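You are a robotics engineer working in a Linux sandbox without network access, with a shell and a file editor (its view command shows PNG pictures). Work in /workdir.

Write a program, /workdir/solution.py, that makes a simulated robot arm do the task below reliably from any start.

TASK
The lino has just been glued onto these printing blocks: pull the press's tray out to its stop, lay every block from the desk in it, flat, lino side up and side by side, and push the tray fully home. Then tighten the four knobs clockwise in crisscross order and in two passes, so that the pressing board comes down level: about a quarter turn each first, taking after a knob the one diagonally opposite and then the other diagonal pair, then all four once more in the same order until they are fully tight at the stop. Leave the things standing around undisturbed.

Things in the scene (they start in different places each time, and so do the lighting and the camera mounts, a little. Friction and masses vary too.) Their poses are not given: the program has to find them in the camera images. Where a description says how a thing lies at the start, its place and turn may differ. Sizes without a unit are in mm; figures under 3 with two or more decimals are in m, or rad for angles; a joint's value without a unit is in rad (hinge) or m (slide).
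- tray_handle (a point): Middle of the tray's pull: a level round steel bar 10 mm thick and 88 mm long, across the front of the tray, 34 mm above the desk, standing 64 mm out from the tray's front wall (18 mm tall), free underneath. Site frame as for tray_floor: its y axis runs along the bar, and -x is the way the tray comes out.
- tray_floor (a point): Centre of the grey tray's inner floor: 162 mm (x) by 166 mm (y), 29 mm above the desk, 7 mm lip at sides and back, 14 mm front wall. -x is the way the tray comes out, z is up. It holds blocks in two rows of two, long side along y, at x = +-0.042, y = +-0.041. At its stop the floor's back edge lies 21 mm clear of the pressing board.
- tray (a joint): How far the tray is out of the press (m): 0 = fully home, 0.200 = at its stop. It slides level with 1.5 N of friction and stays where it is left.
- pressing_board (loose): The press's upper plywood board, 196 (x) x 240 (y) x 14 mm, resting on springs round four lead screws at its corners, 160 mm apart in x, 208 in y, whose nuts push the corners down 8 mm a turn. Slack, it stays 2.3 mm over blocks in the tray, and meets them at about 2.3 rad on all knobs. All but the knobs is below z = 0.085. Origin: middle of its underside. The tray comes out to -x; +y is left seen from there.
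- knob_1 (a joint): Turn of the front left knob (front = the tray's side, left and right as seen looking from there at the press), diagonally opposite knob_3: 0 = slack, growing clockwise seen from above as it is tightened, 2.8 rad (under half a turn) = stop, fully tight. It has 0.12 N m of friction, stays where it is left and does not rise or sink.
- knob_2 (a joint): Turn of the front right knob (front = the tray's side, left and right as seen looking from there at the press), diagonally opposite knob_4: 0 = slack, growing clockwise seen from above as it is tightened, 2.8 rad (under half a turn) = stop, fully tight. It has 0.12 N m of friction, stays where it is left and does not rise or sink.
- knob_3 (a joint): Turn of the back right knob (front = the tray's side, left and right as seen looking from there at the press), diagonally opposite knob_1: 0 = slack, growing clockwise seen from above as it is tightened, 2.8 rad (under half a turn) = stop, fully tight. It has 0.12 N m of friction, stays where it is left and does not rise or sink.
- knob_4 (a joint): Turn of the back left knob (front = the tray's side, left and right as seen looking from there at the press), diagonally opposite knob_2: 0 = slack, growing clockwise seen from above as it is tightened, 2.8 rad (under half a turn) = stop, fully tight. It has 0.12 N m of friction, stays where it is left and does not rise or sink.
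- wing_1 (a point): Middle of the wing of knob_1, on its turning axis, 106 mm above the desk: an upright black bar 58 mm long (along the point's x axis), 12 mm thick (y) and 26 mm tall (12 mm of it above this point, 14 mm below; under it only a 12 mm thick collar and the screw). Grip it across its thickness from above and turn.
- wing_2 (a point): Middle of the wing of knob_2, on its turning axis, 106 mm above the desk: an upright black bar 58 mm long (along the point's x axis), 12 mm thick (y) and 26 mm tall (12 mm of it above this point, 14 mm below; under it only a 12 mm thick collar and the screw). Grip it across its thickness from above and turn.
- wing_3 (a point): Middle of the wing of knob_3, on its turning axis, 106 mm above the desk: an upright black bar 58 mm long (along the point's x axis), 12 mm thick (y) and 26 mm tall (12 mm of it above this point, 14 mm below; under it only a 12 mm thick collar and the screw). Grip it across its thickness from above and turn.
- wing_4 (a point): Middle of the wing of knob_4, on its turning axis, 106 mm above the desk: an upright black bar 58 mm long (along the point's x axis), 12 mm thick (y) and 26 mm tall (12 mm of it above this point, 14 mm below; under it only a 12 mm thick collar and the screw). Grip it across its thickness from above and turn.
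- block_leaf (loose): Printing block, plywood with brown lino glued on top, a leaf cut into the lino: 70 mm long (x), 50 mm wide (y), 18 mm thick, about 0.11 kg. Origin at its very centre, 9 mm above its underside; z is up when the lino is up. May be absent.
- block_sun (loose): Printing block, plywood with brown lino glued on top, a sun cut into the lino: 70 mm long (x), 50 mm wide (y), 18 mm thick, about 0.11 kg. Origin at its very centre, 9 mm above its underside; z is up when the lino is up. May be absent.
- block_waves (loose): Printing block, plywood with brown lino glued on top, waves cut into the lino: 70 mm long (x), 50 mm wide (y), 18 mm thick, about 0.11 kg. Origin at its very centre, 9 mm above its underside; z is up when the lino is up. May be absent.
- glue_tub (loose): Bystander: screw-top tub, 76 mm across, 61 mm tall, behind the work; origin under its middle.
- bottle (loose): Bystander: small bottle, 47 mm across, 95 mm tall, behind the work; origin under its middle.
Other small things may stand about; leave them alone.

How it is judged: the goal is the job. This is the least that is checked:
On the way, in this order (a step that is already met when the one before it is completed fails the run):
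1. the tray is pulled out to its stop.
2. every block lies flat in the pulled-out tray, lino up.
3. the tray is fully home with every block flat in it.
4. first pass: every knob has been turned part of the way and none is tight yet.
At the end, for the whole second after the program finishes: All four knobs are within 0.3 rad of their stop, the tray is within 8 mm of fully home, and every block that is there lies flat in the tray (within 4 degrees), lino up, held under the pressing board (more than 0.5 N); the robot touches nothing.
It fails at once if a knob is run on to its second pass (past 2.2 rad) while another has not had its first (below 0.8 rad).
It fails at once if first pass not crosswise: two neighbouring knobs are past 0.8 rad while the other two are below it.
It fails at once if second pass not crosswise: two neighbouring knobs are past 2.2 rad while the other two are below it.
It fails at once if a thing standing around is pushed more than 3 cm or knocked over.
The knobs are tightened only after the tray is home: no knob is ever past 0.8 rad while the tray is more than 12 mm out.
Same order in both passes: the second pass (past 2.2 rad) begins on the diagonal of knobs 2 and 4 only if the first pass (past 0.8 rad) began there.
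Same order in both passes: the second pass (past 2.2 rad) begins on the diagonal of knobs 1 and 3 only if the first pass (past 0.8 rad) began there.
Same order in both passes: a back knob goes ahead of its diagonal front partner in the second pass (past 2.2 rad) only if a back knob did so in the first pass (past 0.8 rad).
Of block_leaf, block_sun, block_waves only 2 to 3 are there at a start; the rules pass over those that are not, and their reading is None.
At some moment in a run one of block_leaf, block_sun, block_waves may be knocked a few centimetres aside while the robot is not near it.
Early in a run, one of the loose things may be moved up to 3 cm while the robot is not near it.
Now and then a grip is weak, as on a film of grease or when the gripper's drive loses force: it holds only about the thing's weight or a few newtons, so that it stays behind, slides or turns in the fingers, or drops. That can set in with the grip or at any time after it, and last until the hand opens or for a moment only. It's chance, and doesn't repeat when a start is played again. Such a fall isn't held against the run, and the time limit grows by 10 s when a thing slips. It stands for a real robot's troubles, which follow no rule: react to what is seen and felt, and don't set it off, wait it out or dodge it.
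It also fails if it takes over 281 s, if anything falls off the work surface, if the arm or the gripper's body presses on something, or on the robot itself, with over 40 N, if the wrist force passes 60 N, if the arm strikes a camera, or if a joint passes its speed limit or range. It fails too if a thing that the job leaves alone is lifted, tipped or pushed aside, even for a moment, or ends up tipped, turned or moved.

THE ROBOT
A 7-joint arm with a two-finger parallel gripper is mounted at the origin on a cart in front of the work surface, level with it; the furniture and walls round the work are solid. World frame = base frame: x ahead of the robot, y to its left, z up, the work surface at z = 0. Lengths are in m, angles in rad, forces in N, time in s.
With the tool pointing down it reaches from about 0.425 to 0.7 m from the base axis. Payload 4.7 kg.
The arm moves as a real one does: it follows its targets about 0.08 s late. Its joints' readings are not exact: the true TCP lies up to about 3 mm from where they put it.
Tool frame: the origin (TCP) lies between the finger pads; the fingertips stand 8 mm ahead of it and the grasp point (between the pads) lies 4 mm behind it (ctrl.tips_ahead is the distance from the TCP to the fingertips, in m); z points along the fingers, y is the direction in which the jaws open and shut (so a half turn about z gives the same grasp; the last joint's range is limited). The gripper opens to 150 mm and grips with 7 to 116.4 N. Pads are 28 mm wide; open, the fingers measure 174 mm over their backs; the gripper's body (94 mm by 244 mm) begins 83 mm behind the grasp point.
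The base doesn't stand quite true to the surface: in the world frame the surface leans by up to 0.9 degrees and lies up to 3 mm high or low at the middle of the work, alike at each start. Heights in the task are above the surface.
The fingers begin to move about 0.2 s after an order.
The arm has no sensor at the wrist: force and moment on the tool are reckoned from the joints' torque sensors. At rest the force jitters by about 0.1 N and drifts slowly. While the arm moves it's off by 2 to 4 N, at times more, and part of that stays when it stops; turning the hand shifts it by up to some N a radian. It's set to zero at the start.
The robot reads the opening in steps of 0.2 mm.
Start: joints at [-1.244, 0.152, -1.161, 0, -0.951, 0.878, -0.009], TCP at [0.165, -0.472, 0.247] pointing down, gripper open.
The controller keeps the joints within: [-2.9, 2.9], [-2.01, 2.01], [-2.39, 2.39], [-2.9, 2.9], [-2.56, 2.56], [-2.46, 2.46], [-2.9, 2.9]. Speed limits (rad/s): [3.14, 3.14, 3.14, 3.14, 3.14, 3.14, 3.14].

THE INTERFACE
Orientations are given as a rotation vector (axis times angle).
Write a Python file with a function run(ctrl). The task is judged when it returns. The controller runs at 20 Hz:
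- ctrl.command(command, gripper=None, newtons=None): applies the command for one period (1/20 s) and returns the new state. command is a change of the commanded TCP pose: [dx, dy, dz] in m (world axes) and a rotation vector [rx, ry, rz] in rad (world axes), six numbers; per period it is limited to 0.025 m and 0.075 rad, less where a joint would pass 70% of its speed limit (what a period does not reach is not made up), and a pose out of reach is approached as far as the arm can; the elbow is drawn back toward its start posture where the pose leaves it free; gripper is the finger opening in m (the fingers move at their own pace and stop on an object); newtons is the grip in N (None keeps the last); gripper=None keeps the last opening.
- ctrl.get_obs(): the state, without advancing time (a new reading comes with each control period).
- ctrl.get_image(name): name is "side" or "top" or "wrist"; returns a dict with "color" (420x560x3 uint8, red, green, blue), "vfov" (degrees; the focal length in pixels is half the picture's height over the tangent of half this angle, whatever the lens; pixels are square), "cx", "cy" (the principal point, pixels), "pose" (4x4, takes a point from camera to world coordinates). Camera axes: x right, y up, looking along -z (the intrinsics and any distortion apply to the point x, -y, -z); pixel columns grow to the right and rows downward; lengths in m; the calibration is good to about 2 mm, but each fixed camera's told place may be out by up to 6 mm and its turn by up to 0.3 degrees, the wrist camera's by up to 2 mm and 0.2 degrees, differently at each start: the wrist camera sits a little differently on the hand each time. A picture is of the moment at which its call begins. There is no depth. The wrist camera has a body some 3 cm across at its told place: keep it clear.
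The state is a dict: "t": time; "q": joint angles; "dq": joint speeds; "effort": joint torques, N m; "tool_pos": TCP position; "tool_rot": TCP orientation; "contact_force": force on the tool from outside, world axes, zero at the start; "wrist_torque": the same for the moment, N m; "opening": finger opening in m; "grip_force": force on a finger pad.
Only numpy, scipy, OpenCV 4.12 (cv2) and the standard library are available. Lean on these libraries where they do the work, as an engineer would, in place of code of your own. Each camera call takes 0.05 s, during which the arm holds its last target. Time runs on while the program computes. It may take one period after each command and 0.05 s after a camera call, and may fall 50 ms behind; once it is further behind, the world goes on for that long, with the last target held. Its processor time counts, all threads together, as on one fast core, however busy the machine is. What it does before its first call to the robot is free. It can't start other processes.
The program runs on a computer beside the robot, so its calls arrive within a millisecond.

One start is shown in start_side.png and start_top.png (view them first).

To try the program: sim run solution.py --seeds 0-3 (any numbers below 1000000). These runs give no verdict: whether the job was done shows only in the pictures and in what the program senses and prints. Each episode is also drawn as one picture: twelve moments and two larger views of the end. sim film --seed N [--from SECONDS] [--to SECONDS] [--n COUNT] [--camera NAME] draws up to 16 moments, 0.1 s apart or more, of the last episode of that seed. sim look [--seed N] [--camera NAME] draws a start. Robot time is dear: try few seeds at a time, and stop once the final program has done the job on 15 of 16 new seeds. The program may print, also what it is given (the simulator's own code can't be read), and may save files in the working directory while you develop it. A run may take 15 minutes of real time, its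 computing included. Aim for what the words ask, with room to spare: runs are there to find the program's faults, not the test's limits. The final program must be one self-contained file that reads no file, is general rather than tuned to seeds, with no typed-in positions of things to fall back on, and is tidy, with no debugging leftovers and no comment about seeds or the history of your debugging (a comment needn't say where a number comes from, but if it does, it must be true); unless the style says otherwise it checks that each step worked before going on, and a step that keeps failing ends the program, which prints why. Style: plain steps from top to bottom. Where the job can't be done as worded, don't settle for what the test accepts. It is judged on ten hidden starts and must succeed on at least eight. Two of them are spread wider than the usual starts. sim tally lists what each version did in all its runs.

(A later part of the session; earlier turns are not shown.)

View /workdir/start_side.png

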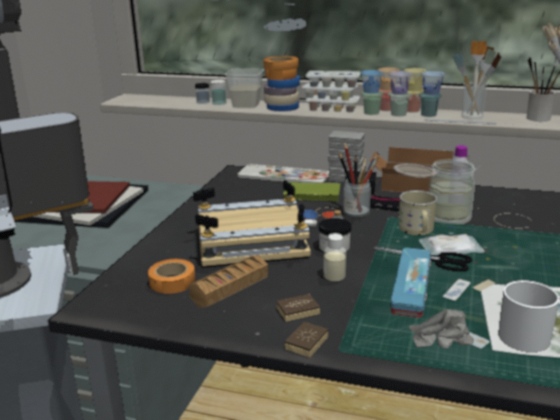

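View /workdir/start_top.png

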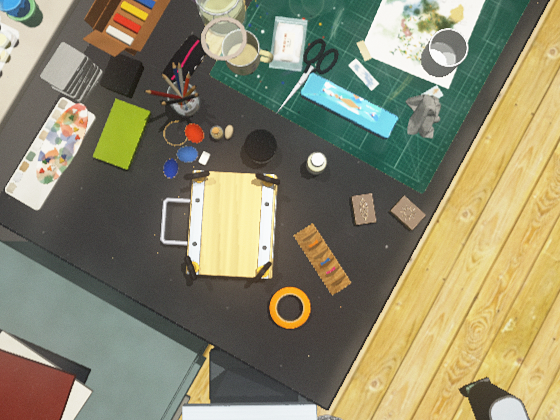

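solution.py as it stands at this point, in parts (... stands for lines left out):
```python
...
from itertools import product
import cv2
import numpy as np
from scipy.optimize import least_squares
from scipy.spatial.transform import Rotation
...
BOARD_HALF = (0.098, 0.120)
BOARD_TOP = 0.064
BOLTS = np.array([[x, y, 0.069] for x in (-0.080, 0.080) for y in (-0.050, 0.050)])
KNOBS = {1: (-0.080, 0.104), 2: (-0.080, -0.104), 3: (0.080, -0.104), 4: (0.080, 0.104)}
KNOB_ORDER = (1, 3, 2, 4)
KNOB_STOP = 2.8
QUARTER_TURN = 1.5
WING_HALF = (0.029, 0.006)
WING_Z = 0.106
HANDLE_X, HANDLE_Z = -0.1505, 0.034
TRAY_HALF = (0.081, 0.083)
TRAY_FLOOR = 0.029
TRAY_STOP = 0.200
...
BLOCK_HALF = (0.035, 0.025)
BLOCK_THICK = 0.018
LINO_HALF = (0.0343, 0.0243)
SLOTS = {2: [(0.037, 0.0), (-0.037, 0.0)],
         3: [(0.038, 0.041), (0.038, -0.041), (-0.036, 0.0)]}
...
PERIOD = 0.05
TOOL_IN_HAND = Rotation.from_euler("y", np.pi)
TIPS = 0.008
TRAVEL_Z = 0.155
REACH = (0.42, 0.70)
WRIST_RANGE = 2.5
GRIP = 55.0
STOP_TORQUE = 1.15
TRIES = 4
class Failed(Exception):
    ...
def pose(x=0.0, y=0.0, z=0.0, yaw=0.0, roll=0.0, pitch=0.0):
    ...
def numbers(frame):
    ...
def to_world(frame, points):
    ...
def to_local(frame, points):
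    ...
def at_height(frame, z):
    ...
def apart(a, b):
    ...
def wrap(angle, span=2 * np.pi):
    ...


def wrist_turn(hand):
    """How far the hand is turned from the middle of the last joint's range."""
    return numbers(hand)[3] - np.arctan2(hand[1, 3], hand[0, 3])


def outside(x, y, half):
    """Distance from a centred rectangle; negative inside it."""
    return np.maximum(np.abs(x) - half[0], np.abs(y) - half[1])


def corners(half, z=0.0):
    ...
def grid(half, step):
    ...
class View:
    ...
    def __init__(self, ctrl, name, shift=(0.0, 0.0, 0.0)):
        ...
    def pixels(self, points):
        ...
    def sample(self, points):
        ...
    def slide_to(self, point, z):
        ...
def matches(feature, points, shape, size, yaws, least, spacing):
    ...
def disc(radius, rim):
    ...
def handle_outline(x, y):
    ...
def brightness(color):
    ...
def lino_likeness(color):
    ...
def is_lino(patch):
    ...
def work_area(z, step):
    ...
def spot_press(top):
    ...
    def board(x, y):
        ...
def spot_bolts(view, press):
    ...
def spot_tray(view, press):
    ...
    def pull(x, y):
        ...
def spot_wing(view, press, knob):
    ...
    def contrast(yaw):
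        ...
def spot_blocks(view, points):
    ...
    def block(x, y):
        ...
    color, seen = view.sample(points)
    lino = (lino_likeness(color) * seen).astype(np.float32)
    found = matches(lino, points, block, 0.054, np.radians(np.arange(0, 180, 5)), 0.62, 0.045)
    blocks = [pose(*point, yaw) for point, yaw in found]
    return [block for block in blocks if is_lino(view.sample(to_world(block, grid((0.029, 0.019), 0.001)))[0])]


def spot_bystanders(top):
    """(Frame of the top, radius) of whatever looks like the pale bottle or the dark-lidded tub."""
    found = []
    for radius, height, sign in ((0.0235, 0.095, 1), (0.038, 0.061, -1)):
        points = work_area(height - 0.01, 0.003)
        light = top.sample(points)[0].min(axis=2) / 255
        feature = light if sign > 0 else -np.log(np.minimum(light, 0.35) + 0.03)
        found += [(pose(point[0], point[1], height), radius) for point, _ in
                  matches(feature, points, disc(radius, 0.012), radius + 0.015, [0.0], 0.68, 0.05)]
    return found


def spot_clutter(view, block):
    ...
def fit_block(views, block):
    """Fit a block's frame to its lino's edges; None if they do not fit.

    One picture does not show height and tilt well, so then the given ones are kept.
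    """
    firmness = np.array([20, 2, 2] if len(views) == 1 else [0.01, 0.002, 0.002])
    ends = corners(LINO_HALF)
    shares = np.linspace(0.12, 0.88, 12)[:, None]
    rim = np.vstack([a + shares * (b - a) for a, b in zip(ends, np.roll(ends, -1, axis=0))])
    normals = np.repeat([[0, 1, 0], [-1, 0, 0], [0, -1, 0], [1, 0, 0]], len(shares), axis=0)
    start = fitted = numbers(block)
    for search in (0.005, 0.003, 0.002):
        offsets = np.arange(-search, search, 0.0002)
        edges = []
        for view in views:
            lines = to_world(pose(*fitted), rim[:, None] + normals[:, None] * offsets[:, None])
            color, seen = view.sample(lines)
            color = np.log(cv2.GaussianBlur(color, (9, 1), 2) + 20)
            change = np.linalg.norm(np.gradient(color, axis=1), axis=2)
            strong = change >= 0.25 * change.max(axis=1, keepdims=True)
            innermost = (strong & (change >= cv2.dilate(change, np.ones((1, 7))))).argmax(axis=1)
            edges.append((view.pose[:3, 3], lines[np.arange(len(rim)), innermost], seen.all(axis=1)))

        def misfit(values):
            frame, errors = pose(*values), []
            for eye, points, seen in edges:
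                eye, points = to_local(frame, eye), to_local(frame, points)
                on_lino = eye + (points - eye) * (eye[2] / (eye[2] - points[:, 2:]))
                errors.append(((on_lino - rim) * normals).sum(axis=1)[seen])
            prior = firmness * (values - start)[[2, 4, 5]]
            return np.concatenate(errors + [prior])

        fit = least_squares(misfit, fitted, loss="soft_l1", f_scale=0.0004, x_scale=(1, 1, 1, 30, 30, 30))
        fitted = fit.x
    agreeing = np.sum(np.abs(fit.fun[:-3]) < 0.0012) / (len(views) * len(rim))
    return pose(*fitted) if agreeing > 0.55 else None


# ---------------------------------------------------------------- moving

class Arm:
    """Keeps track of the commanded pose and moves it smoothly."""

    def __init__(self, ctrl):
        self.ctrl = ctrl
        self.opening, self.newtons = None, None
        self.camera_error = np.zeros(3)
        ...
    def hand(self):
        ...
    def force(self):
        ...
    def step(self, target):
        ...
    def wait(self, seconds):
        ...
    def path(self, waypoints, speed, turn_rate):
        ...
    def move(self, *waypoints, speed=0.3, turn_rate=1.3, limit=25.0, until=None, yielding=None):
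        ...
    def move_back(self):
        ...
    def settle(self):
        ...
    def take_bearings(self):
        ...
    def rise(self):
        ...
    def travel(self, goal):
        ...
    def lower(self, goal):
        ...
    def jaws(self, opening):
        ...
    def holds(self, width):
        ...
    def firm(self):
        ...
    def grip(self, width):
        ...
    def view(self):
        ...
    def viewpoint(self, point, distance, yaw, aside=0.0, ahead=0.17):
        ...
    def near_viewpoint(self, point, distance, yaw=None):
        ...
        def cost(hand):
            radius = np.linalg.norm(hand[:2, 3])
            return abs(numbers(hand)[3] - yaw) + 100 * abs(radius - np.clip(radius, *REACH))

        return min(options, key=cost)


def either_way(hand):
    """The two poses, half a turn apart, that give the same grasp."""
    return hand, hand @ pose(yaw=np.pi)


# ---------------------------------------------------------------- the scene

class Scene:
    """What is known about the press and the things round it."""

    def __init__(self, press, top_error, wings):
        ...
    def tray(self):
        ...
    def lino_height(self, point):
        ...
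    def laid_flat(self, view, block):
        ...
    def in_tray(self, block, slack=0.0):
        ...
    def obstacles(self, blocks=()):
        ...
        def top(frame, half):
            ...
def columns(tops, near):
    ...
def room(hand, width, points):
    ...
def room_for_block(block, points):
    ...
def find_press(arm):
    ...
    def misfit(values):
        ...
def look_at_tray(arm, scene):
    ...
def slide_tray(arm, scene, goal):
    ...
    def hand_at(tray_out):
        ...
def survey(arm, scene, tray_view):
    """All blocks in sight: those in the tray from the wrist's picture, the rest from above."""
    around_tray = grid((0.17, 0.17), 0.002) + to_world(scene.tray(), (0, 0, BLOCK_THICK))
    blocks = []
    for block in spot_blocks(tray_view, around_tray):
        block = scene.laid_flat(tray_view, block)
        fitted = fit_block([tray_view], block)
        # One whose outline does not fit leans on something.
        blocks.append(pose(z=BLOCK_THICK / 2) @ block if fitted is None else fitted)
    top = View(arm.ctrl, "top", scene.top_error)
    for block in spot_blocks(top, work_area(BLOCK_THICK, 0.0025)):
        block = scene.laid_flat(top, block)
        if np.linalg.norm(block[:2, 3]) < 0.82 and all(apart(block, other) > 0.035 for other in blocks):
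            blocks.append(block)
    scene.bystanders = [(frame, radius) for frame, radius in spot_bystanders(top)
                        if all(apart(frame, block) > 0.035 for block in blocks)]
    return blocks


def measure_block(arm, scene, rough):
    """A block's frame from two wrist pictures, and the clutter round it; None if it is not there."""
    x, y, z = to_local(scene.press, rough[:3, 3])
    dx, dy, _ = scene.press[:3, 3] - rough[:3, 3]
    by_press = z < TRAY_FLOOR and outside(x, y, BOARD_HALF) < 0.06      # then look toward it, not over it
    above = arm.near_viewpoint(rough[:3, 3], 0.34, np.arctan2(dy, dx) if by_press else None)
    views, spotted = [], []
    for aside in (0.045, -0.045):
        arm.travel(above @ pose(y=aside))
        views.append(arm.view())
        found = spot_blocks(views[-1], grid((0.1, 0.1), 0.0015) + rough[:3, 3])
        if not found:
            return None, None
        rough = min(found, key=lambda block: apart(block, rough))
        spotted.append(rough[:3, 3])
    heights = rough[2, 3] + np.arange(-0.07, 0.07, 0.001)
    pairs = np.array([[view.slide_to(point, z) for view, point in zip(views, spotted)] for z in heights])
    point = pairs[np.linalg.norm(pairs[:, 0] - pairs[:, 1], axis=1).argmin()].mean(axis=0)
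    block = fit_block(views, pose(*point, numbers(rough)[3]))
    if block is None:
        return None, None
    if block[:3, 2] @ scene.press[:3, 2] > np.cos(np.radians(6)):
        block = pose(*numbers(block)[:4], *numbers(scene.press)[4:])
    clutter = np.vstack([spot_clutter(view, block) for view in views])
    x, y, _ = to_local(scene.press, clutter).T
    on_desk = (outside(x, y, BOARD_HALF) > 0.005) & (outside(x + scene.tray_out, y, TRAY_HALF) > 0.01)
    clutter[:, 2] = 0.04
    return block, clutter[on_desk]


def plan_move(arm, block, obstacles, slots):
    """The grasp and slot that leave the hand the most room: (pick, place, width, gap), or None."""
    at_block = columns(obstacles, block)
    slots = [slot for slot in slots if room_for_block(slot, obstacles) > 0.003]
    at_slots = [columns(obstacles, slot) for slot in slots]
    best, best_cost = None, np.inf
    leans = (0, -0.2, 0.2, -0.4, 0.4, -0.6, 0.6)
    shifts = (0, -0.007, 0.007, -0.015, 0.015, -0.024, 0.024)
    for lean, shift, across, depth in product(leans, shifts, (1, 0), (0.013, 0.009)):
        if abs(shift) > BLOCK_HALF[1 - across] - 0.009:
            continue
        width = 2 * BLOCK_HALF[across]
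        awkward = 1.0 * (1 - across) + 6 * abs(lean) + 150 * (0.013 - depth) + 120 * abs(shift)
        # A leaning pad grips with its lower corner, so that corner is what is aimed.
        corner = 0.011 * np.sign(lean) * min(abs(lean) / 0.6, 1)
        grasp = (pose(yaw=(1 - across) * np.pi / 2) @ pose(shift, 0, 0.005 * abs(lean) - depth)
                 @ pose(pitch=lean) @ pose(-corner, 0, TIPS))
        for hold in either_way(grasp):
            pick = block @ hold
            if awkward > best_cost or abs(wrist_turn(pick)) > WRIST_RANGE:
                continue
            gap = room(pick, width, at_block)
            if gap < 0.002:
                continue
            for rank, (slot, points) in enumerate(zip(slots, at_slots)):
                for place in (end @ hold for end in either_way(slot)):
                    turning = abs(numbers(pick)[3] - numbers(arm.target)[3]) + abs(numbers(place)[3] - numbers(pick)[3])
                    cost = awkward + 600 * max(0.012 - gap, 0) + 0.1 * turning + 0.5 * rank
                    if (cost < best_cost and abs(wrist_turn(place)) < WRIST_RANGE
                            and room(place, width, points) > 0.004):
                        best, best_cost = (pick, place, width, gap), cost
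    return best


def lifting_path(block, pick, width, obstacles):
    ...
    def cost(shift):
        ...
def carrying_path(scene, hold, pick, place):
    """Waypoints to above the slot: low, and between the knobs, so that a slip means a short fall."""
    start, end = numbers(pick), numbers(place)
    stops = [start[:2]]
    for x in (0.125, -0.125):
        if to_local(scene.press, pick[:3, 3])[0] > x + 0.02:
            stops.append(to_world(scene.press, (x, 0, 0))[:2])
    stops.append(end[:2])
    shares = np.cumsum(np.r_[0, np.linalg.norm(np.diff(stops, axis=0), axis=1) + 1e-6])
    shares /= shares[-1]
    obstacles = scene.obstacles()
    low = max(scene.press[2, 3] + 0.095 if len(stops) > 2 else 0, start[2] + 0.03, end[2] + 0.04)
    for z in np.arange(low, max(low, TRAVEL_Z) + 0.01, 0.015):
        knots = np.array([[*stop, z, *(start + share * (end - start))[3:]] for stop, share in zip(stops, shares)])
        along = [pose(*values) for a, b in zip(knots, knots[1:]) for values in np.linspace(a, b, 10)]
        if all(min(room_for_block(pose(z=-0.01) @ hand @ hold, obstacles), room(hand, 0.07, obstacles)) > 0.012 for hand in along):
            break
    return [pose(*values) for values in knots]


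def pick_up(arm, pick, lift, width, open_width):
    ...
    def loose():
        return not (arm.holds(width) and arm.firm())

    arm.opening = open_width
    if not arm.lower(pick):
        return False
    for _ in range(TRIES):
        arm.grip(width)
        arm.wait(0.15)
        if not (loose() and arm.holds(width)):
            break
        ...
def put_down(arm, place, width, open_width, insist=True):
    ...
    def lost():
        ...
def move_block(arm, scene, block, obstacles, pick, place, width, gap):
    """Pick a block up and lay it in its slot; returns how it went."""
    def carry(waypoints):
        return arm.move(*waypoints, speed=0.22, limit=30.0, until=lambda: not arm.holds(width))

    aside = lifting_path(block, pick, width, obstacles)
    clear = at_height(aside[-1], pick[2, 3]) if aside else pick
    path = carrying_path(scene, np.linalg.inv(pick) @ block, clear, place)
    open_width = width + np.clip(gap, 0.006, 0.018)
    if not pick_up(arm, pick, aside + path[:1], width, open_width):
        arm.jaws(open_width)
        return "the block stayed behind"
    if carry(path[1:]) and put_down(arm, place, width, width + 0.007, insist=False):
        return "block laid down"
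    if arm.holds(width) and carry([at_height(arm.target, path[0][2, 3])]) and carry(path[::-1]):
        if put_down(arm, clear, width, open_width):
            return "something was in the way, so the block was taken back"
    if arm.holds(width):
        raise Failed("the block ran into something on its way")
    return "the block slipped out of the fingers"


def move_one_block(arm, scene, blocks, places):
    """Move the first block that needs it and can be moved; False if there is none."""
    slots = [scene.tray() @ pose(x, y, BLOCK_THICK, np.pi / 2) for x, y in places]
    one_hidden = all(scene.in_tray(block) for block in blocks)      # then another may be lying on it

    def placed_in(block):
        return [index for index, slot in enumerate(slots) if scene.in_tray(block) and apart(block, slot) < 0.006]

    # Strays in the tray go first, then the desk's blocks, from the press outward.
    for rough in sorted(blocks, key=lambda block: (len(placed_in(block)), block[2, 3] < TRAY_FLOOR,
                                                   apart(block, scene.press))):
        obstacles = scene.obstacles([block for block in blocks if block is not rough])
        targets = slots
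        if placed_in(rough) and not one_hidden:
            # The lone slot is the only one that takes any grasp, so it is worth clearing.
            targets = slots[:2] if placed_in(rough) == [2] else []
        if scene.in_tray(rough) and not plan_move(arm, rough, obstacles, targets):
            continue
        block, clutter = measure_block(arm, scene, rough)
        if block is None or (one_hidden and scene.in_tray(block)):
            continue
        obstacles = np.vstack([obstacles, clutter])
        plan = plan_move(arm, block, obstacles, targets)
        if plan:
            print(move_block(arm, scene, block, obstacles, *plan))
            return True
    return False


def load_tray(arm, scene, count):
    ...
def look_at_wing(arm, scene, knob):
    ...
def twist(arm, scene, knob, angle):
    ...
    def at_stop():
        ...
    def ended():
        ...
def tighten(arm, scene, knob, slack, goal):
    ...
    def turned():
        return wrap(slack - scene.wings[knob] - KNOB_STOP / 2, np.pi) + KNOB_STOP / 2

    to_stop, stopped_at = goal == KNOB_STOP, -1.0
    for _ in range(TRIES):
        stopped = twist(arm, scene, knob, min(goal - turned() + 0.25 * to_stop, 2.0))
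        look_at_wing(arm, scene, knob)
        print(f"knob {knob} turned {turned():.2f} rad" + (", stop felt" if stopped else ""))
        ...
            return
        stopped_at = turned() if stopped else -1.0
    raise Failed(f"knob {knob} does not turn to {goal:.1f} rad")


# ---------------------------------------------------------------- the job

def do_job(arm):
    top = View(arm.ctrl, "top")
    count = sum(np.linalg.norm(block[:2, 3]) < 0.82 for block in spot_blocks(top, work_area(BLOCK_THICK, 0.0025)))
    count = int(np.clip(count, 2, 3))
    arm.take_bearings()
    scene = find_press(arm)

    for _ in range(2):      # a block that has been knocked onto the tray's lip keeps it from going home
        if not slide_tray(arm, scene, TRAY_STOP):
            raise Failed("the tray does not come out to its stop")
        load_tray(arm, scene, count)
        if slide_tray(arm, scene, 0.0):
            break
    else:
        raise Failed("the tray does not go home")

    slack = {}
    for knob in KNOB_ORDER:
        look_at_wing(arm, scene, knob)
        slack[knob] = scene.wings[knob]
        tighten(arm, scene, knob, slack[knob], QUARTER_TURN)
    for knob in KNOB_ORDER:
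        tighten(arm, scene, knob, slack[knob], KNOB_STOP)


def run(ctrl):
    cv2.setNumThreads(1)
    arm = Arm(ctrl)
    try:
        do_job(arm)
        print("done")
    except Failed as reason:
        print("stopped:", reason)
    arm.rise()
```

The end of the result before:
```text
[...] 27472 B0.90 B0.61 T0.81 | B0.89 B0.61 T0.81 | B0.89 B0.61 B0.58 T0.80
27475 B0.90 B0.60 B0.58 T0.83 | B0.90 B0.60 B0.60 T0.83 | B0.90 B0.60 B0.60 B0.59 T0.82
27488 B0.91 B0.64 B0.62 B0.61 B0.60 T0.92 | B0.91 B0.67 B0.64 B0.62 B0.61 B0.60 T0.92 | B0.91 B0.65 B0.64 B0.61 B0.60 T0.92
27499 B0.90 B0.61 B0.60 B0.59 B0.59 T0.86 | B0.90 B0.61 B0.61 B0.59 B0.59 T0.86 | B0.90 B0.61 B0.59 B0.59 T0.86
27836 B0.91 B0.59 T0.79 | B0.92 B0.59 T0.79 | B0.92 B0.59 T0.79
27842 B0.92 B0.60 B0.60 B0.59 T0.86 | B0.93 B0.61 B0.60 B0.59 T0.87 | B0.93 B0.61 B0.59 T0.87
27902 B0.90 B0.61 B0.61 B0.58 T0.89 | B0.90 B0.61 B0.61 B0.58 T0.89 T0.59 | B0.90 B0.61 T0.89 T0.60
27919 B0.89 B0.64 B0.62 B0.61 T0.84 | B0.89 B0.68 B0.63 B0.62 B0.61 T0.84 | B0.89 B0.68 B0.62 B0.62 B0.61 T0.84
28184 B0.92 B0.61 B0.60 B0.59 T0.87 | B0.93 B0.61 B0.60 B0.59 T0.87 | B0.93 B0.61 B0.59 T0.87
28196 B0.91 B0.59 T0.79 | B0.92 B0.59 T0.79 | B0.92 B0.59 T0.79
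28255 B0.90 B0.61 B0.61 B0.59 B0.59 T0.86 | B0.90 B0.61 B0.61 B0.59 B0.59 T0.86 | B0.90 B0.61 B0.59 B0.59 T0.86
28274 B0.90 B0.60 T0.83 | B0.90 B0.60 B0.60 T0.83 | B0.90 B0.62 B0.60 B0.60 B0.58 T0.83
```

```bash
cd /workdir; cat > t14.py <<'E'
import pickle,glob,cv2,numpy as np,solution as S
cv2.setNumThreads(1);np.set_printoptions(precision=2,suppress=True,linewidth=200)
class C:
    def __init__(s,im): s.im=im
    def get_image(s,n): return s.im
for run in sorted(glob.glob('d/run_*'))[1:]:
  L=pickle.load(open(run,'rb'));I=L['images'];t,n,i,press=L['calls'][0]
  if L['steps'][-1][2]['t']<150 or any(n=='top' for t,n,im in I[-12:]): continue
  V=lambda j:S.View(C(I[j][2]),I[j][1])
  ref={k:S.spot_wing(V(j),press,k) for k,j in ((1,-12),(3,-10),(2,-8),(4,-6))}
  top=V(i-3);rough=S.spot_press(top);o=[]
  for k in (3,4):
    o.append(S.wrap(S.spot_wing(top,rough,k)-ref[k],np.pi))
    for j in (i-2,i-1,i):
      seen=V(j).sample(S.to_world(press,S.grid((.025,.025),.005)+(*S.KNOBS[k],.106)))[1].all()
      o.append(S.wrap(S.spot_wing(V(j),press,k)-ref[k],np.pi) if seen else np.nan)
  print(run[6:11],np.array(o),[len(S.spot_bolts(V(j),rough)) for j in (i-2,i-1,i)])
E
OMP_NUM_THREADS=1 python3 t14.py
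```

```text
25179 [ 0.1    nan  0.03   nan -0.03   nan   nan   nan] [4, 4, 4]
25785 [ 0.     nan  0.03   nan -0.03   nan   nan   nan] [4, 4, 4]
25843 [ 0.05   nan   nan   nan -0.03   nan   nan   nan] [4, 4, 4]
25866 [ 0.03   nan   nan   nan -0.03   nan   nan   nan] [4, 4, 2]
26402 [ 0.05   nan  0.     nan -0.13   nan   nan   nan] [4, 4, 4]
26414 [ 0.03   nan   nan   nan -0.16   nan   nan   nan] [4, 4, 4]
26816 [0.05  nan  nan  nan 0.03  nan  nan  nan] [4, 4, 4]
26834 [0.18  nan 0.    nan 0.03  nan  nan  nan] [4, 4, 2]
26869 [ 0.     nan  0.     nan -0.03   nan   nan   nan] [4, 4, 4]
27472 [-0.03   nan -0.03   nan -0.03   nan   nan   nan] [4, 4, 4]
27475 [1.52  nan 1.49  nan 1.44  nan  nan  nan] [4, 4, 2]
27488 [0.    nan  nan  nan 0.03  nan  nan  nan] [4, 4, 4]
27499 [0.03  nan  nan  nan 0.    nan  nan  nan] [4, 4, 4]
27836 [ 0.03   nan   nan   nan -0.03   nan   nan   nan] [4, 4, 4]
27842 [ 0.24   nan  0.03   nan -0.05   nan   nan   nan] [4, 4, 4]
27902 [ 0.1    nan   nan   nan -0.16   nan   nan   nan] [4, 4, 4]
27919 [ 0.   nan  nan  nan -0.1  nan  nan  nan] [3, 4, 4]
```

```bash
cd /workdir; python3 - <<'E'
exec(open('ed.py').read())
ew='''def either_way(hand):
    """The two poses, half a turn apart, that give the same grasp."""
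    return hand, hand @ pose(yaw=np.pi)


'''
rep(ew,"");rep("def outside(",ew.replace("(hand)","(frame)").replace("hand, hand","frame, frame").replace('"""The two poses, half a turn apart, that give the same grasp."""','"""A frame and the same one turned half round, which gives the same grasp or outline."""')+"def outside(")
rep("def spot_bystanders(top):",'''def spot_blocks_from_above(top):
    """Rough frames of the blocks within reach, taken to lie on the desk."""
    blocks = spot_blocks(top, work_area(BLOCK_THICK, 0.0025))
    return [block for block in blocks if np.linalg.norm(block[:2, 3]) < 0.82]


def spot_bystanders(top):''')
rep("for block in spot_blocks(top, work_area(BLOCK_THICK, 0.0025)):\n        block = scene","for block in spot_blocks_from_above(top):\n        block = scene")
rep("if np.linalg.norm(block[:2, 3]) < 0.82 and all(","if all(")
rep("for radius, height, sign in ((0.0235, 0.095, 1), (0.038, 0.061, -1)):","for radius, height, pale, least in ((0.0235, 0.095, True, 0.68), (0.038, 0.061, False, 0.62)):")
rep("if sign > 0 else","if pale else");rep("[0.0], 0.68, 0.05)","[0.0], least, 0.05)")
rep('''        if all(min(room_for_block(pose(z=-0.01) @ hand @ hold, obstacles), room(hand, 0.07, obstacles)) > 0.012 for hand in along):
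''','''        if all(room_for_block(pose(z=-0.01) @ hand @ hold, obstacles) > 0.012
               and room(hand, 2 * BLOCK_HALF[0], obstacles) > 0.012 for hand in along):
''')
rep('''                    turning = abs(numbers(pick)[3] - numbers(arm.target)[3]) + abs(numbers(place)[3] - numbers(pick)[3])
''','''                    turning = np.abs(np.diff([numbers(hand)[3] for hand in (arm.target, pick, place)])).sum()
''')
rep('''        if not (loose() and arm.holds(width)):
''','''        if arm.firm() or not arm.holds(width):
''')
rep("    one_hidden = all(scene.in_tray(block) for block in blocks)      # then another may be lying on it\n",
    "    # If all that are in sight seem to be in the tray, one of them may be lying on the missing one.\n    one_hidden = all(scene.in_tray(block) for block in blocks)\n")
rep("and the clutter round it; None if it is not there.","and the clutter round it; both None if it is not there.")
rep('''    """Keeps track of the commanded pose and moves it smoothly."""''','''    """Keeps track of the commanded pose, moves it smoothly and works the fingers."""''')
between("def do_job(arm):","def run(ctrl)",'''def do_job(arm):
    # 1. Count the blocks and find the press.
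    count = int(np.clip(len(spot_blocks_from_above(View(arm.ctrl, "top"))), min(SLOTS), max(SLOTS)))
    arm.take_bearings()
    scene = find_press(arm)

    # 2. Tray out, blocks in, tray home; once more if a block on the tray's lip jams it.
    for _ in range(2):
        if not slide_tray(arm, scene, TRAY_STOP):
            raise Failed("the tray does not come out to its stop")
        load_tray(arm, scene, count)
        if slide_tray(arm, scene, 0.0):
            break
    else:
        raise Failed("the tray does not go home")

    # 3. First pass: a quarter turn each, crosswise.
    slack = {}
    for knob in KNOB_ORDER:
        look_at_wing(arm, scene, knob)
        slack[knob] = scene.wings[knob]
        tighten(arm, scene, knob, slack[knob], QUARTER_TURN)

    # 4. Second pass: the same order, each to its stop.
    for knob in KNOB_ORDER:
        tighten(arm, scene, knob, slack[knob], KNOB_STOP)


''')
save()
E
python3 -m pyflakes solution.py 2>/dev/null; awk 'length>120' solution.py; time sim run solution.py --seeds 2000-2007 > f1.txt 2>&1; cat > sm.py <<'E'
import re,sys
t=open(sys.argv[1]).read()
for b in re.split(r'\n(?=seed \d+:)',t):
    l=[x.strip() for x in b.split('\n')];print(l[0],l[1][l[1].find('{'):]);print('    ',' | '.join(x.replace(' blocks in the tray','').replace('block laid down','laid').replace('knob ','k').replace(' turned','').replace(' rad','').replace(', stop felt','S') for x in l[3:] if x and 'drawn' not in x))
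E
python3 sm.py f1.txt; grep drawn f1.txt
```

```text
seed 2000: ran (157.55 s, 1.05 s of it while the program computed) {'wrist_N': 19.85, 'joint_speed': 0.57}
     tray 199 mm out | 0 of 2 | weak grip on the block | laid | 1 of 2 | laid | 2 of 2 | tray 0 mm out | k1 1.49 | k3 1.49 | k2 1.52 | k4 1.52 | k1 2.80S | k3 2.51S | k2 2.72S | k4 2.75S | done
seed 2001: ran (152.71 s, 1.21 s of it while the program computed) {'wrist_N': 19.4, 'joint_speed': 0.59}
     tray 200 mm out | 0 of 2 | laid | 1 of 2 | laid | 2 of 2 | tray 1 mm out | k1 1.52 | k3 1.49 | k2 1.49 | k4 1.49 | k1 2.59S | k3 2.67S | k2 2.46S | k4 2.78S | done
seed 2002: ran (155.45 s, 1.35 s of it while the program computed) {'wrist_N': 20.74, 'joint_speed': 0.57}
     tray 199 mm out | 0 of 2 | laid | 1 of 2 | laid | 2 of 2 | tray 0 mm out | k1 1.52 | k3 1.49 | k2 1.52 | k4 1.49 | k1 2.70S | k3 2.78S | k2 2.46S | k4 2.78S | done
seed 2003: ran (175.3 s, 1.25 s of it while the program computed) {'wrist_N': 19.79, 'joint_speed': 0.58}
     tray 200 mm out | 0 of 3 | laid | 1 of 3 | laid | 2 of 3 | laid | 3 of 3 | tray 1 mm out | k1 1.52 | k3 1.49 | k2 1.49 | k4 1.49 | k1 2.54S | k3 2.72S | k2 2.78S | k4 2.70S | done
seed 2004: ran (154.51 s, 1.31 s of it while the program computed) {'wrist_N': 20.13, 'joint_speed': 0.58}
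     tray 201 mm out | 0 of 2 | laid | 1 of 2 | laid | 2 of 2 | tray 2 mm out | k1 1.47 | k3 1.52 | k2 1.49 | k4 1.49 | k1 2.78S | k3 2.57S | k2 2.67S | k4 2.46S | done
seed 2005: ran (153.47 s, 0.77 s of it while the program computed) {'wrist_N': 19.02, 'joint_speed': 0.57}
     tray 200 mm out | 0 of 2 | laid | 1 of 2 | weak grip on the block | laid | 2 of 2 | tray 1 mm out | k1 1.49 | k3 1.49 | k2 1.49 | k4 1.49 | k1 2.70S | k3 2.64S | k2 2.54S | k4 2.57S | done
seed 2006: ran (189.24 s, 1.74 s of it while the program computed) {'wrist_N': 19.46, 'joint_speed': 0.58}
     tray 200 mm out | 0 of 3 | laid | 1 of 3 | laid | 2 of 3 | the block slipped out of the fingers | 2 of 3 | laid | 3 of 3 | tray 1 mm out | k1 1.49 | k3 1.47 | k2 1.49 | k4 1.49 | k1 2.62S | k3 2.62S | k2 2.70S | k4 2.72S | done
seed 2007: ran (175.75 s, 1.6 s of it while the program computed) {'wrist_N': 20.03, 'joint_speed': 0.58}
     tray 199 mm out | 0 of 3 | laid | 1 of 3 | laid | 2 of 3 | weak grip on the block | laid | 3 of 3 | tray 0 mm out | k1 1.52 | k3 1.47 | k2 1.49 | k4 1.52 | k1 2.75S | k3 2.72S | k2 2.54S | k4 2.51S | done | 8 run
seed 2000 drawn, picture: /workdir/pics/film_37_2000.png
seed 2001 drawn, picture: /workdir/pics/film_37_2001.png
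seed 2002 drawn, picture: /workdir/pics/film_37_2002.png
seed 2003 drawn, picture: /workdir/pics/film_37_2003.png
seed 2004 drawn, picture: /workdir/pics/film_37_2004.png
seed 2005 drawn, picture: /workdir/pics/film_37_2005.png
seed 2006 drawn, picture: /workdir/pics/film_37_2006.png
seed 2007 drawn, picture: /workdir/pics/film_37_2007.png

real	16m54.948s
user	0m0.074s
sys	0m0.015s
```

View /workdir/pics/film_37_2006.png

```bash
cd /workdir; time sim run solution.py --seeds 2008-2015 > f2.txt 2>&1; python3 sm.py f2.txt; grep drawn f2.txt
```

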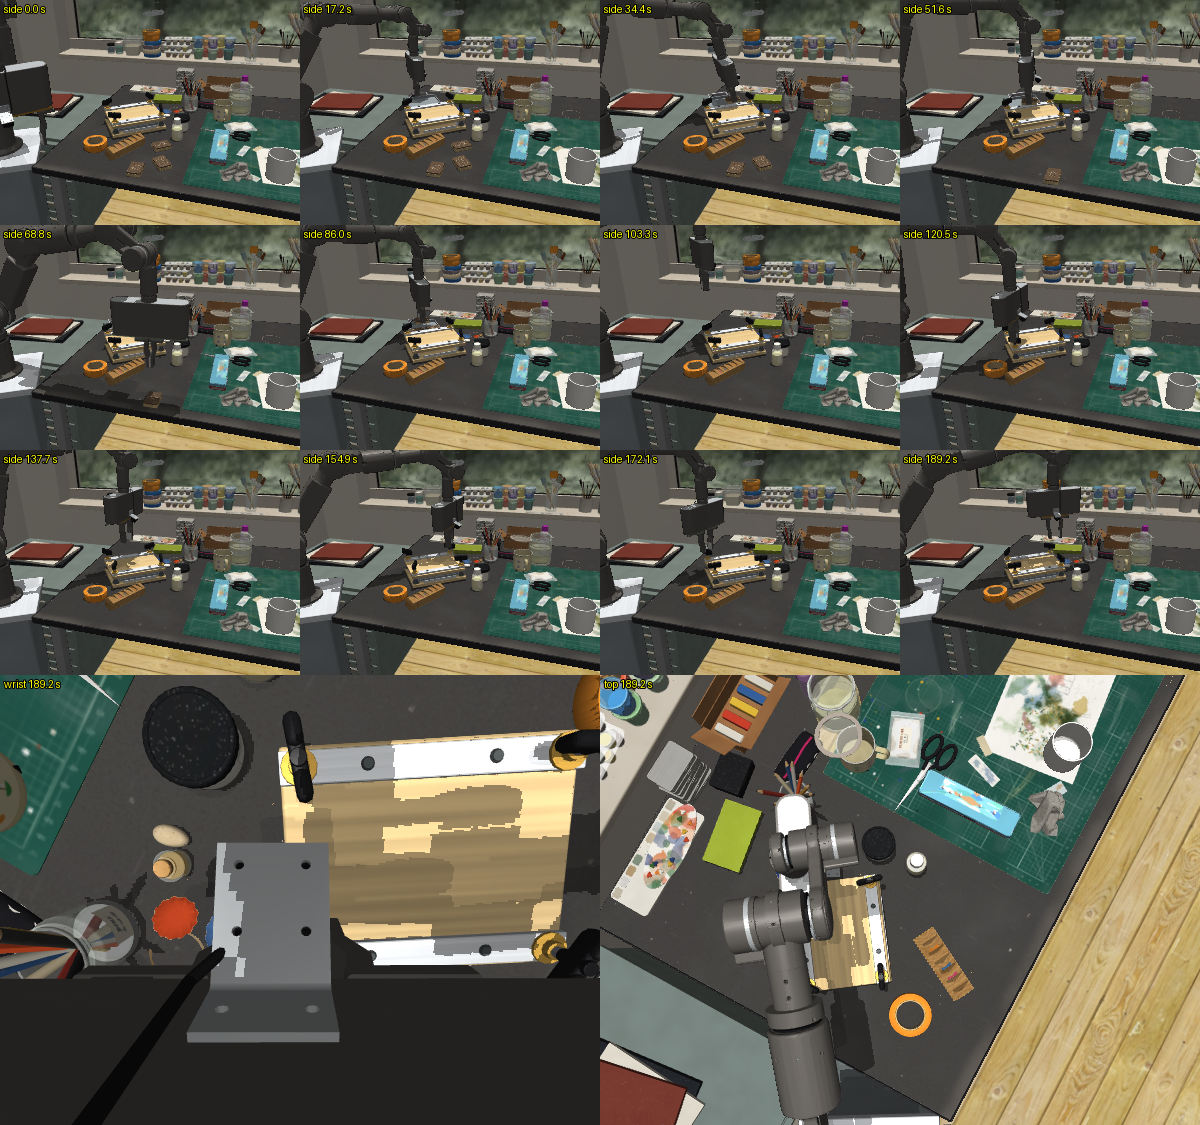

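```text
seed 2008: ran (156.89 s, 1.39 s of it while the program computed) {'wrist_N': 19.63, 'joint_speed': 0.56}
     tray 200 mm out | 0 of 2 | laid | 1 of 2 | laid | 2 of 2 | tray 0 mm out | k1 1.49 | k3 1.49 | k2 1.49 | k4 1.49 | k1 2.62S | k3 2.78S | k2 2.51S | k4 2.72S | done
seed 2009: ran (176.34 s, 1.74 s of it while the program computed) {'wrist_N': 19.25, 'joint_speed': 0.58}
     tray 200 mm out | 0 of 3 | laid | 1 of 3 | laid | 2 of 3 | laid | 3 of 3 | tray 1 mm out | k1 1.49 | k3 1.49 | k2 1.49 | k4 1.49 | k1 2.78S | k3 2.70S | k2 2.62S | k4 2.59S | done
seed 2010: ran (190.52 s, 2.12 s of it while the program computed) {'wrist_N': 19.49, 'joint_speed': 0.57}
     tray 200 mm out | 0 of 3 | laid | 0 of 3 | laid | 1 of 3 | laid | 2 of 3 | laid | 3 of 3 | tray 1 mm out | k1 1.49 | k3 1.49 | k2 1.52 | k4 1.49 | k1 2.72S | k3 2.67S | k2 2.70S | k4 2.72S | done
seed 2011: ran (190.11 s, 1.96 s of it while the program computed) {'wrist_N': 19.69, 'joint_speed': 0.57}
     tray 199 mm out | 0 of 3 | weak grip on the block | weak grip on the block | laid | 1 of 3 | laid | 2 of 3 | laid | 2 of 3 | weak grip on the block | laid | 3 of 3 | tray 0 mm out | k1 1.49 | k3 1.47 | k2 1.49 | k4 1.52 | k1 2.70S | k3 2.62S | k2 2.54S | k4 2.70S | done
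seed 2012: ran (156.57 s, 1.37 s of it while the program computed) {'wrist_N': 19.81, 'joint_speed': 0.58}
     tray 201 mm out | 0 of 2 | laid | 1 of 2 | laid | 2 of 2 | tray 2 mm out | k1 1.47 | k3 1.49 | k2 1.49 | k4 1.52 | k1 2.59S | k3 2.64S | k2 2.70S | k4 2.67S | done
seed 2013: ran (168.97 s, 1.62 s of it while the program computed) {'wrist_N': 18.95, 'joint_speed': 0.6}
     tray 200 mm out | 0 of 2 | laid | 1 of 2 | laid | 1 of 2 | laid | 2 of 2 | tray 0 mm out | k1 1.44 | k3 1.49 | k2 1.49 | k4 1.52 | k1 2.64S | k3 2.64S | k2 2.70S | k4 2.70S | done
seed 2014: ran (189.5 s, 2.3 s of it while the program computed) {'wrist_N': 19.66, 'joint_speed': 0.58}
     tray 200 mm out | 0 of 3 | laid | 1 of 3 | laid | 1 of 3 | laid | 2 of 3 | laid | 3 of 3 | tray -0 mm out | k1 1.47 | k3 1.49 | k2 1.49 | k4 1.47 | k1 2.49S | k3 2.51S | k2 2.72S | k4 2.78S | done
seed 2015: ran (156.82 s, 1.23 s of it while the program computed) {'wrist_N': 20.21, 'joint_speed': 0.57}
     tray 199 mm out | 0 of 2 | weak grip on the block | laid | 1 of 2 | laid | 2 of 2 | tray 0 mm out | k1 1.49 | k3 1.49 | k2 1.49 | k4 1.49 | k1 2.49S | k3 2.46S | k2 2.62S | k4 2.72S | done | 8 run
seed 2008 drawn, picture: /workdir/pics/film_45_2008.png
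seed 2009 drawn, picture: /workdir/pics/film_45_2009.png
seed 2010 drawn, picture: /workdir/pics/film_45_2010.png
seed 2011 drawn, picture: /workdir/pics/film_45_2011.png
seed 2012 drawn, picture: /workdir/pics/film_45_2012.png
seed 2013 drawn, picture: /workdir/pics/film_45_2013.png
seed 2014 drawn, picture: /workdir/pics/film_45_2014.png
seed 2015 drawn, picture: /workdir/pics/film_45_2015.png

real	15m23.599s
user	0m0.050s
sys	0m0.008s
```

```bash
cd /workdir; for a in "2010 34 44" "2011 54 84" "2013 34 62" "2014 34 62"; do set -- $a; sim film --seed $1 --from $2 --to $3 --n 12 --camera top; done; python3 - <<'E'
import cv2,glob,numpy as np
T=[]
for s in range(2000,2016):
    im=cv2.imread(glob.glob(f'pics/film_*_{s}.png')[0]);a=im[:225,:300];b=im[450:675,900:1200]
    g=lambda x:cv2.cvtColor(x,cv2.COLOR_BGR2GRAY)
    k=cv2.resize(np.dstack([g(a),g(b),g(b)])[70:200,60:260],None,fx=2.3,fy=2.3,interpolation=cv2.INTER_CUBIC);cv2.putText(k,str(s),(5,20),0,.6,(0,255,0),2);T.append(k)
cv2.imwrite('m.png',np.vstack([np.hstack(T[i:i+4]) for i in range(0,16,4)]))
E
```

View /workdir/m.png

```text
picture: /workdir/pics/part_3_2010.png
picture: /workdir/pics/part_4_2011.png
picture: /workdir/pics/part_5_2013.png
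picture: /workdir/pics/part_6_2014.png
```

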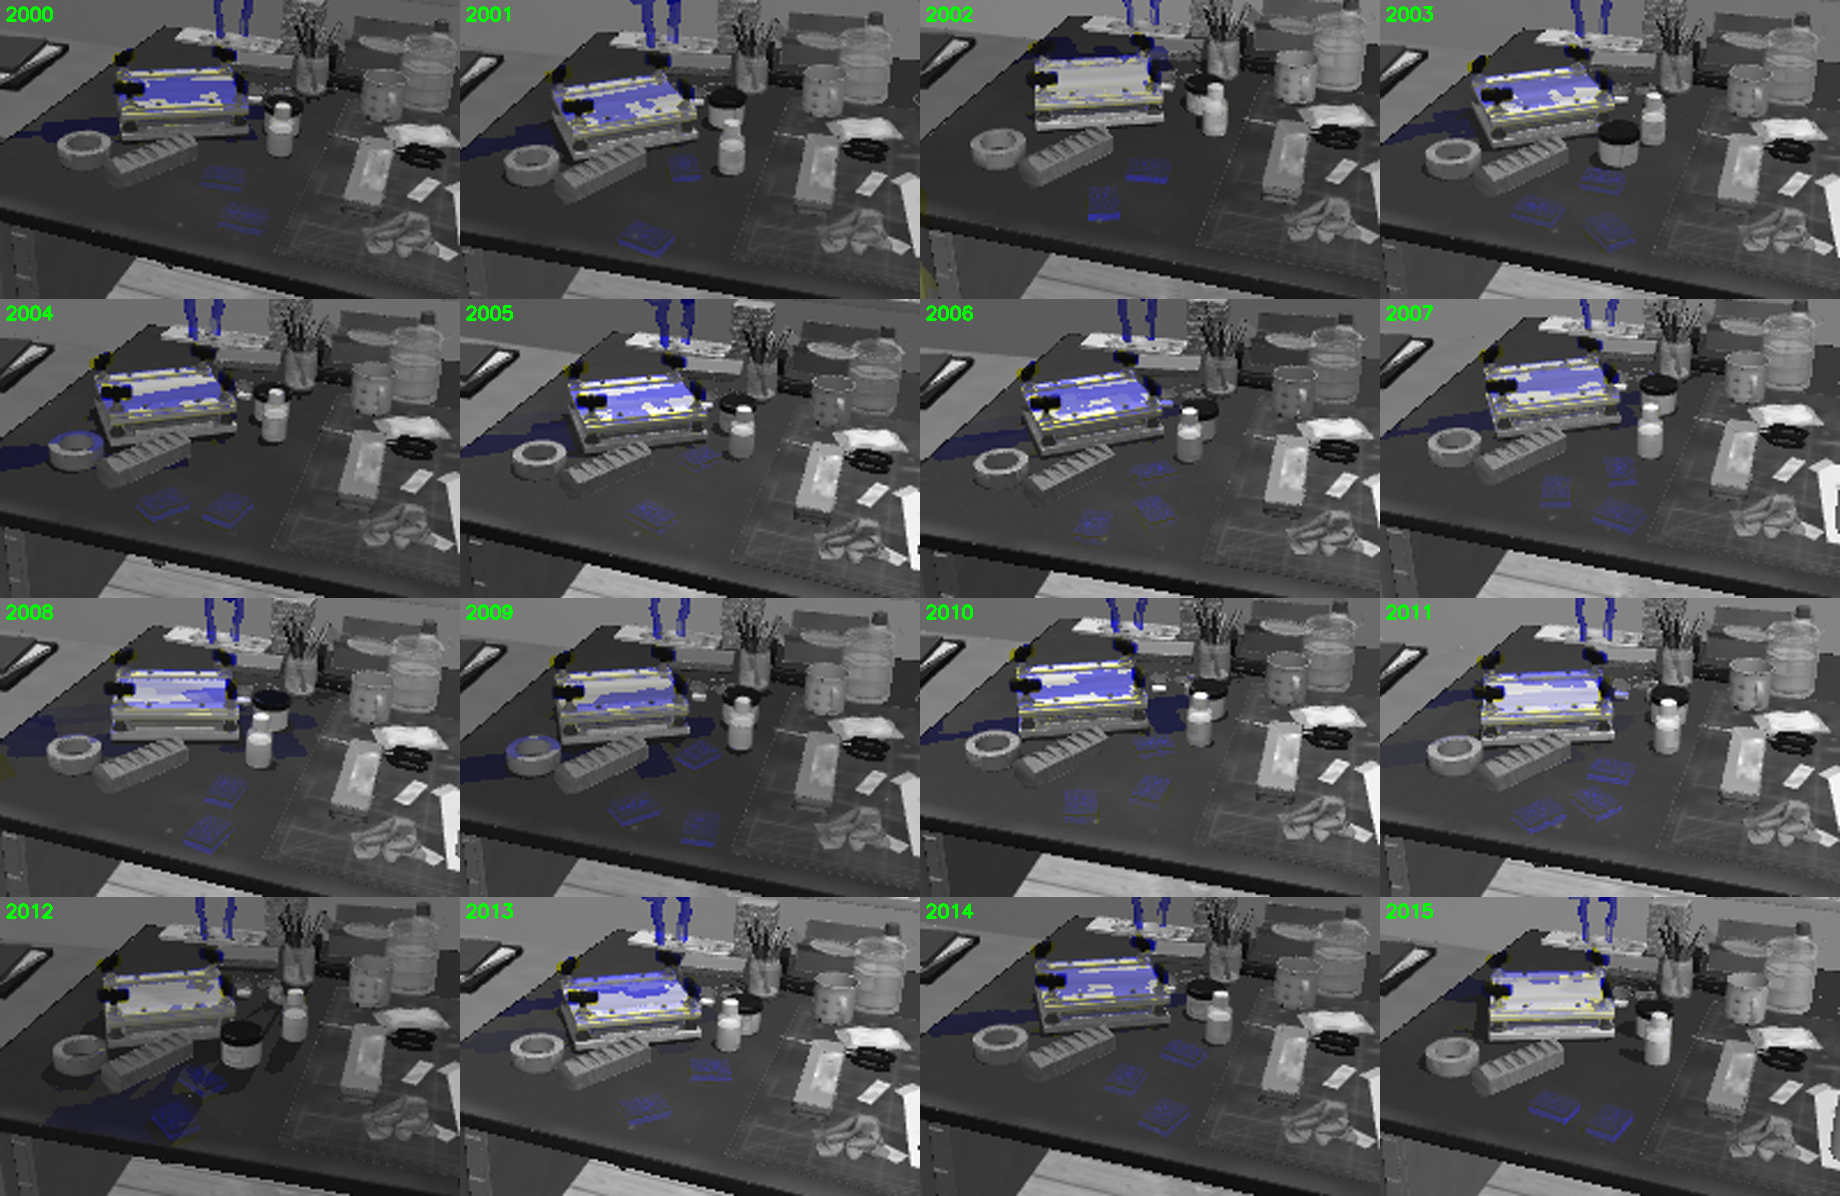

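```bash
cd /workdir; python3 - <<'E'
import cv2,numpy as np
R=[]
for f in ('3_2010','4_2011','5_2013','6_2014'):
    im=cv2.imread(f'pics/part_{f}.png');print(im.shape);H,W=im.shape[:2];nc=4 if abs(W/4/(H/3)-4/3)<.05 else 3;h,w=H//(12//nc),W//nc
    t=[im[i*h:(i+1)*h,j*w:(j+1)*w] for i in range(12//nc) for j in range(nc)]
    t=[np.vstack([cv2.resize(x[:int(h*.06),:int(w*.3)],(160,24)),cv2.resize(x[int(h*.38):int(h*.72),int(w*.15):int(w*.39)],(160,170),interpolation=cv2.INTER_CUBIC)]) for x in t]
    R.append(np.hstack(t))
cv2.imwrite('m.png',np.vstack(R))
E
sim tally solution.py
```

View /workdir/m.png

```text
(675, 1200, 3)
(675, 1200, 3)
(675, 1200, 3)
(675, 1200, 3)
version 1, p0.py: 1 runs, on seeds 1; peak wrist force 4 N, highest fall 0 mm, largest shift of a thing to be left alone 0 mm
version 2, p1.py: 1 runs, on seeds 1; peak wrist force 8 N, highest fall 0 mm, largest shift of a thing to be left alone 0 mm
version 3, dev.py: 1 runs, on seeds 1; peak wrist force 6 N, highest fall 0 mm, largest shift of a thing to be left alone 0 mm
version 4, dev.py: 1 runs, on seeds 1; peak wrist force 20 N, highest fall 1 mm, largest shift of a thing to be left alone 0 mm
version 5, dev.py: 4 runs, on seeds 2-5; peak wrist force 21 N, highest fall 25 mm, largest shift of a thing to be left alone 0 mm
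version 6, dev.py: 4 runs, on seeds 2,6,11,20; peak wrist force 25 N, highest fall 1 mm, largest shift of a thing to be left alone 0 mm
version 7, dev.py: 4 runs, on seeds 6,12,20,35; peak wrist force 22 N, highest fall 0 mm, largest shift of a thing to be left alone 0 mm
version 8, dev.py: 8 runs, on seeds 12,35,100-105; peak wrist force 21 N, highest fall 0 mm, largest shift of a thing to be left alone 0 mm
version 9, dev2.py: 4 runs, on seeds 100-102,104; peak wrist force 23 N, highest fall 51 mm, largest shift of a thing to be left alone 0 mm
version 10, p2.py: 1 runs, on seeds 1; peak wrist force 6 N, highest fall 0 mm, largest shift of a thing to be left alone 0 mm
version 11, solution.py as it stands: 16 runs, on seeds 2000-2015; peak wrist force 21 N, highest fall 54 mm, largest shift of a thing to be left alone 0 mm
```

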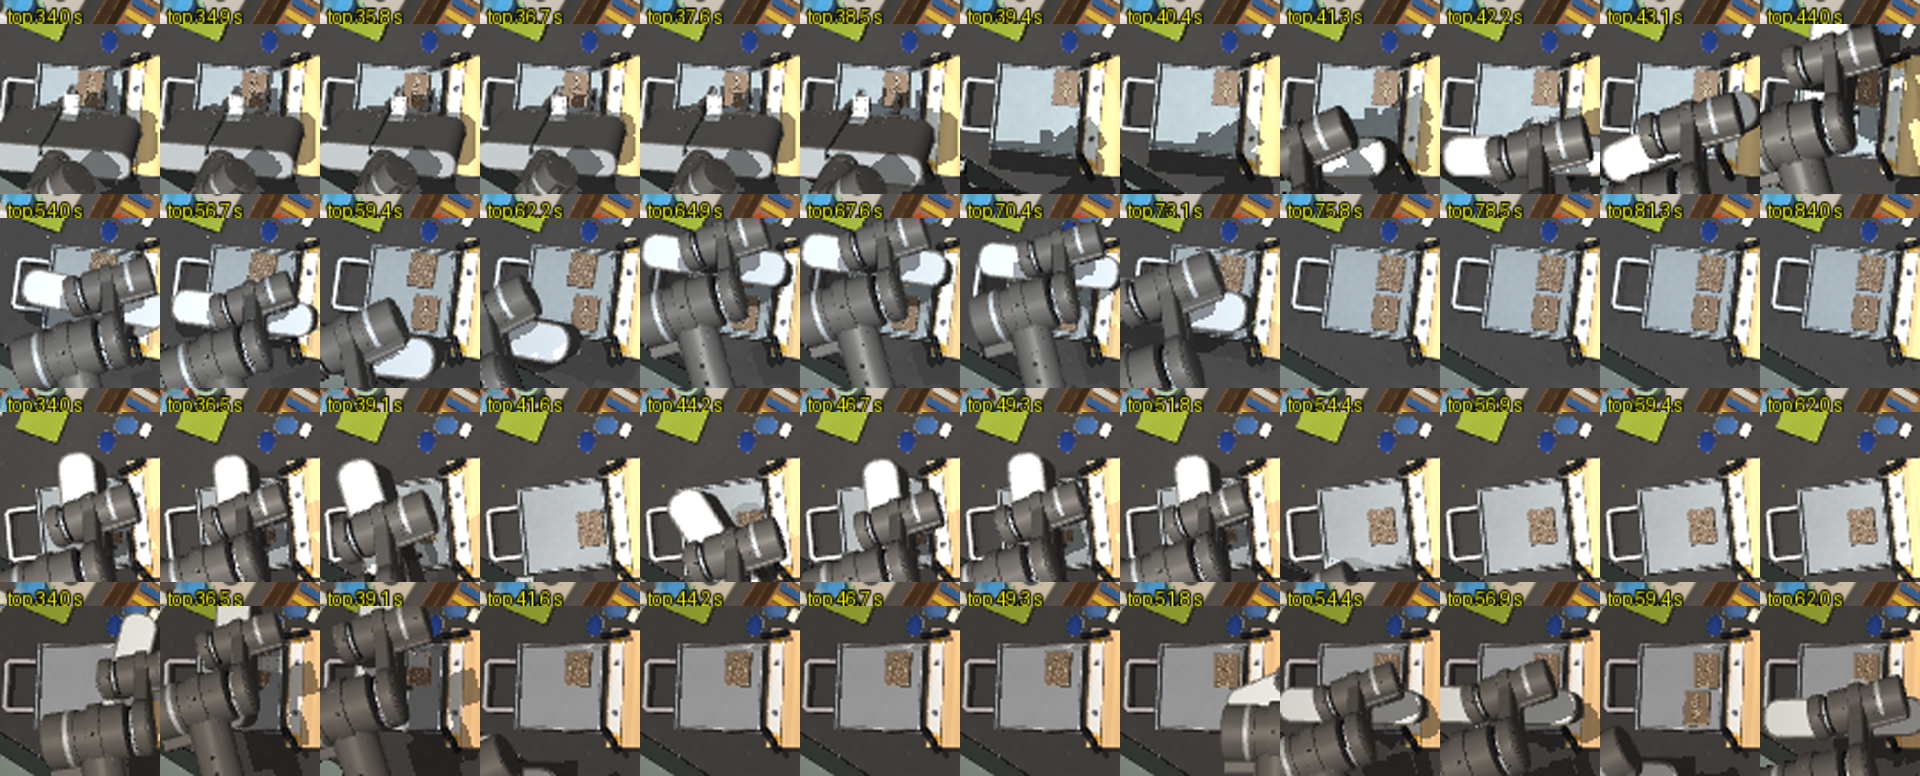

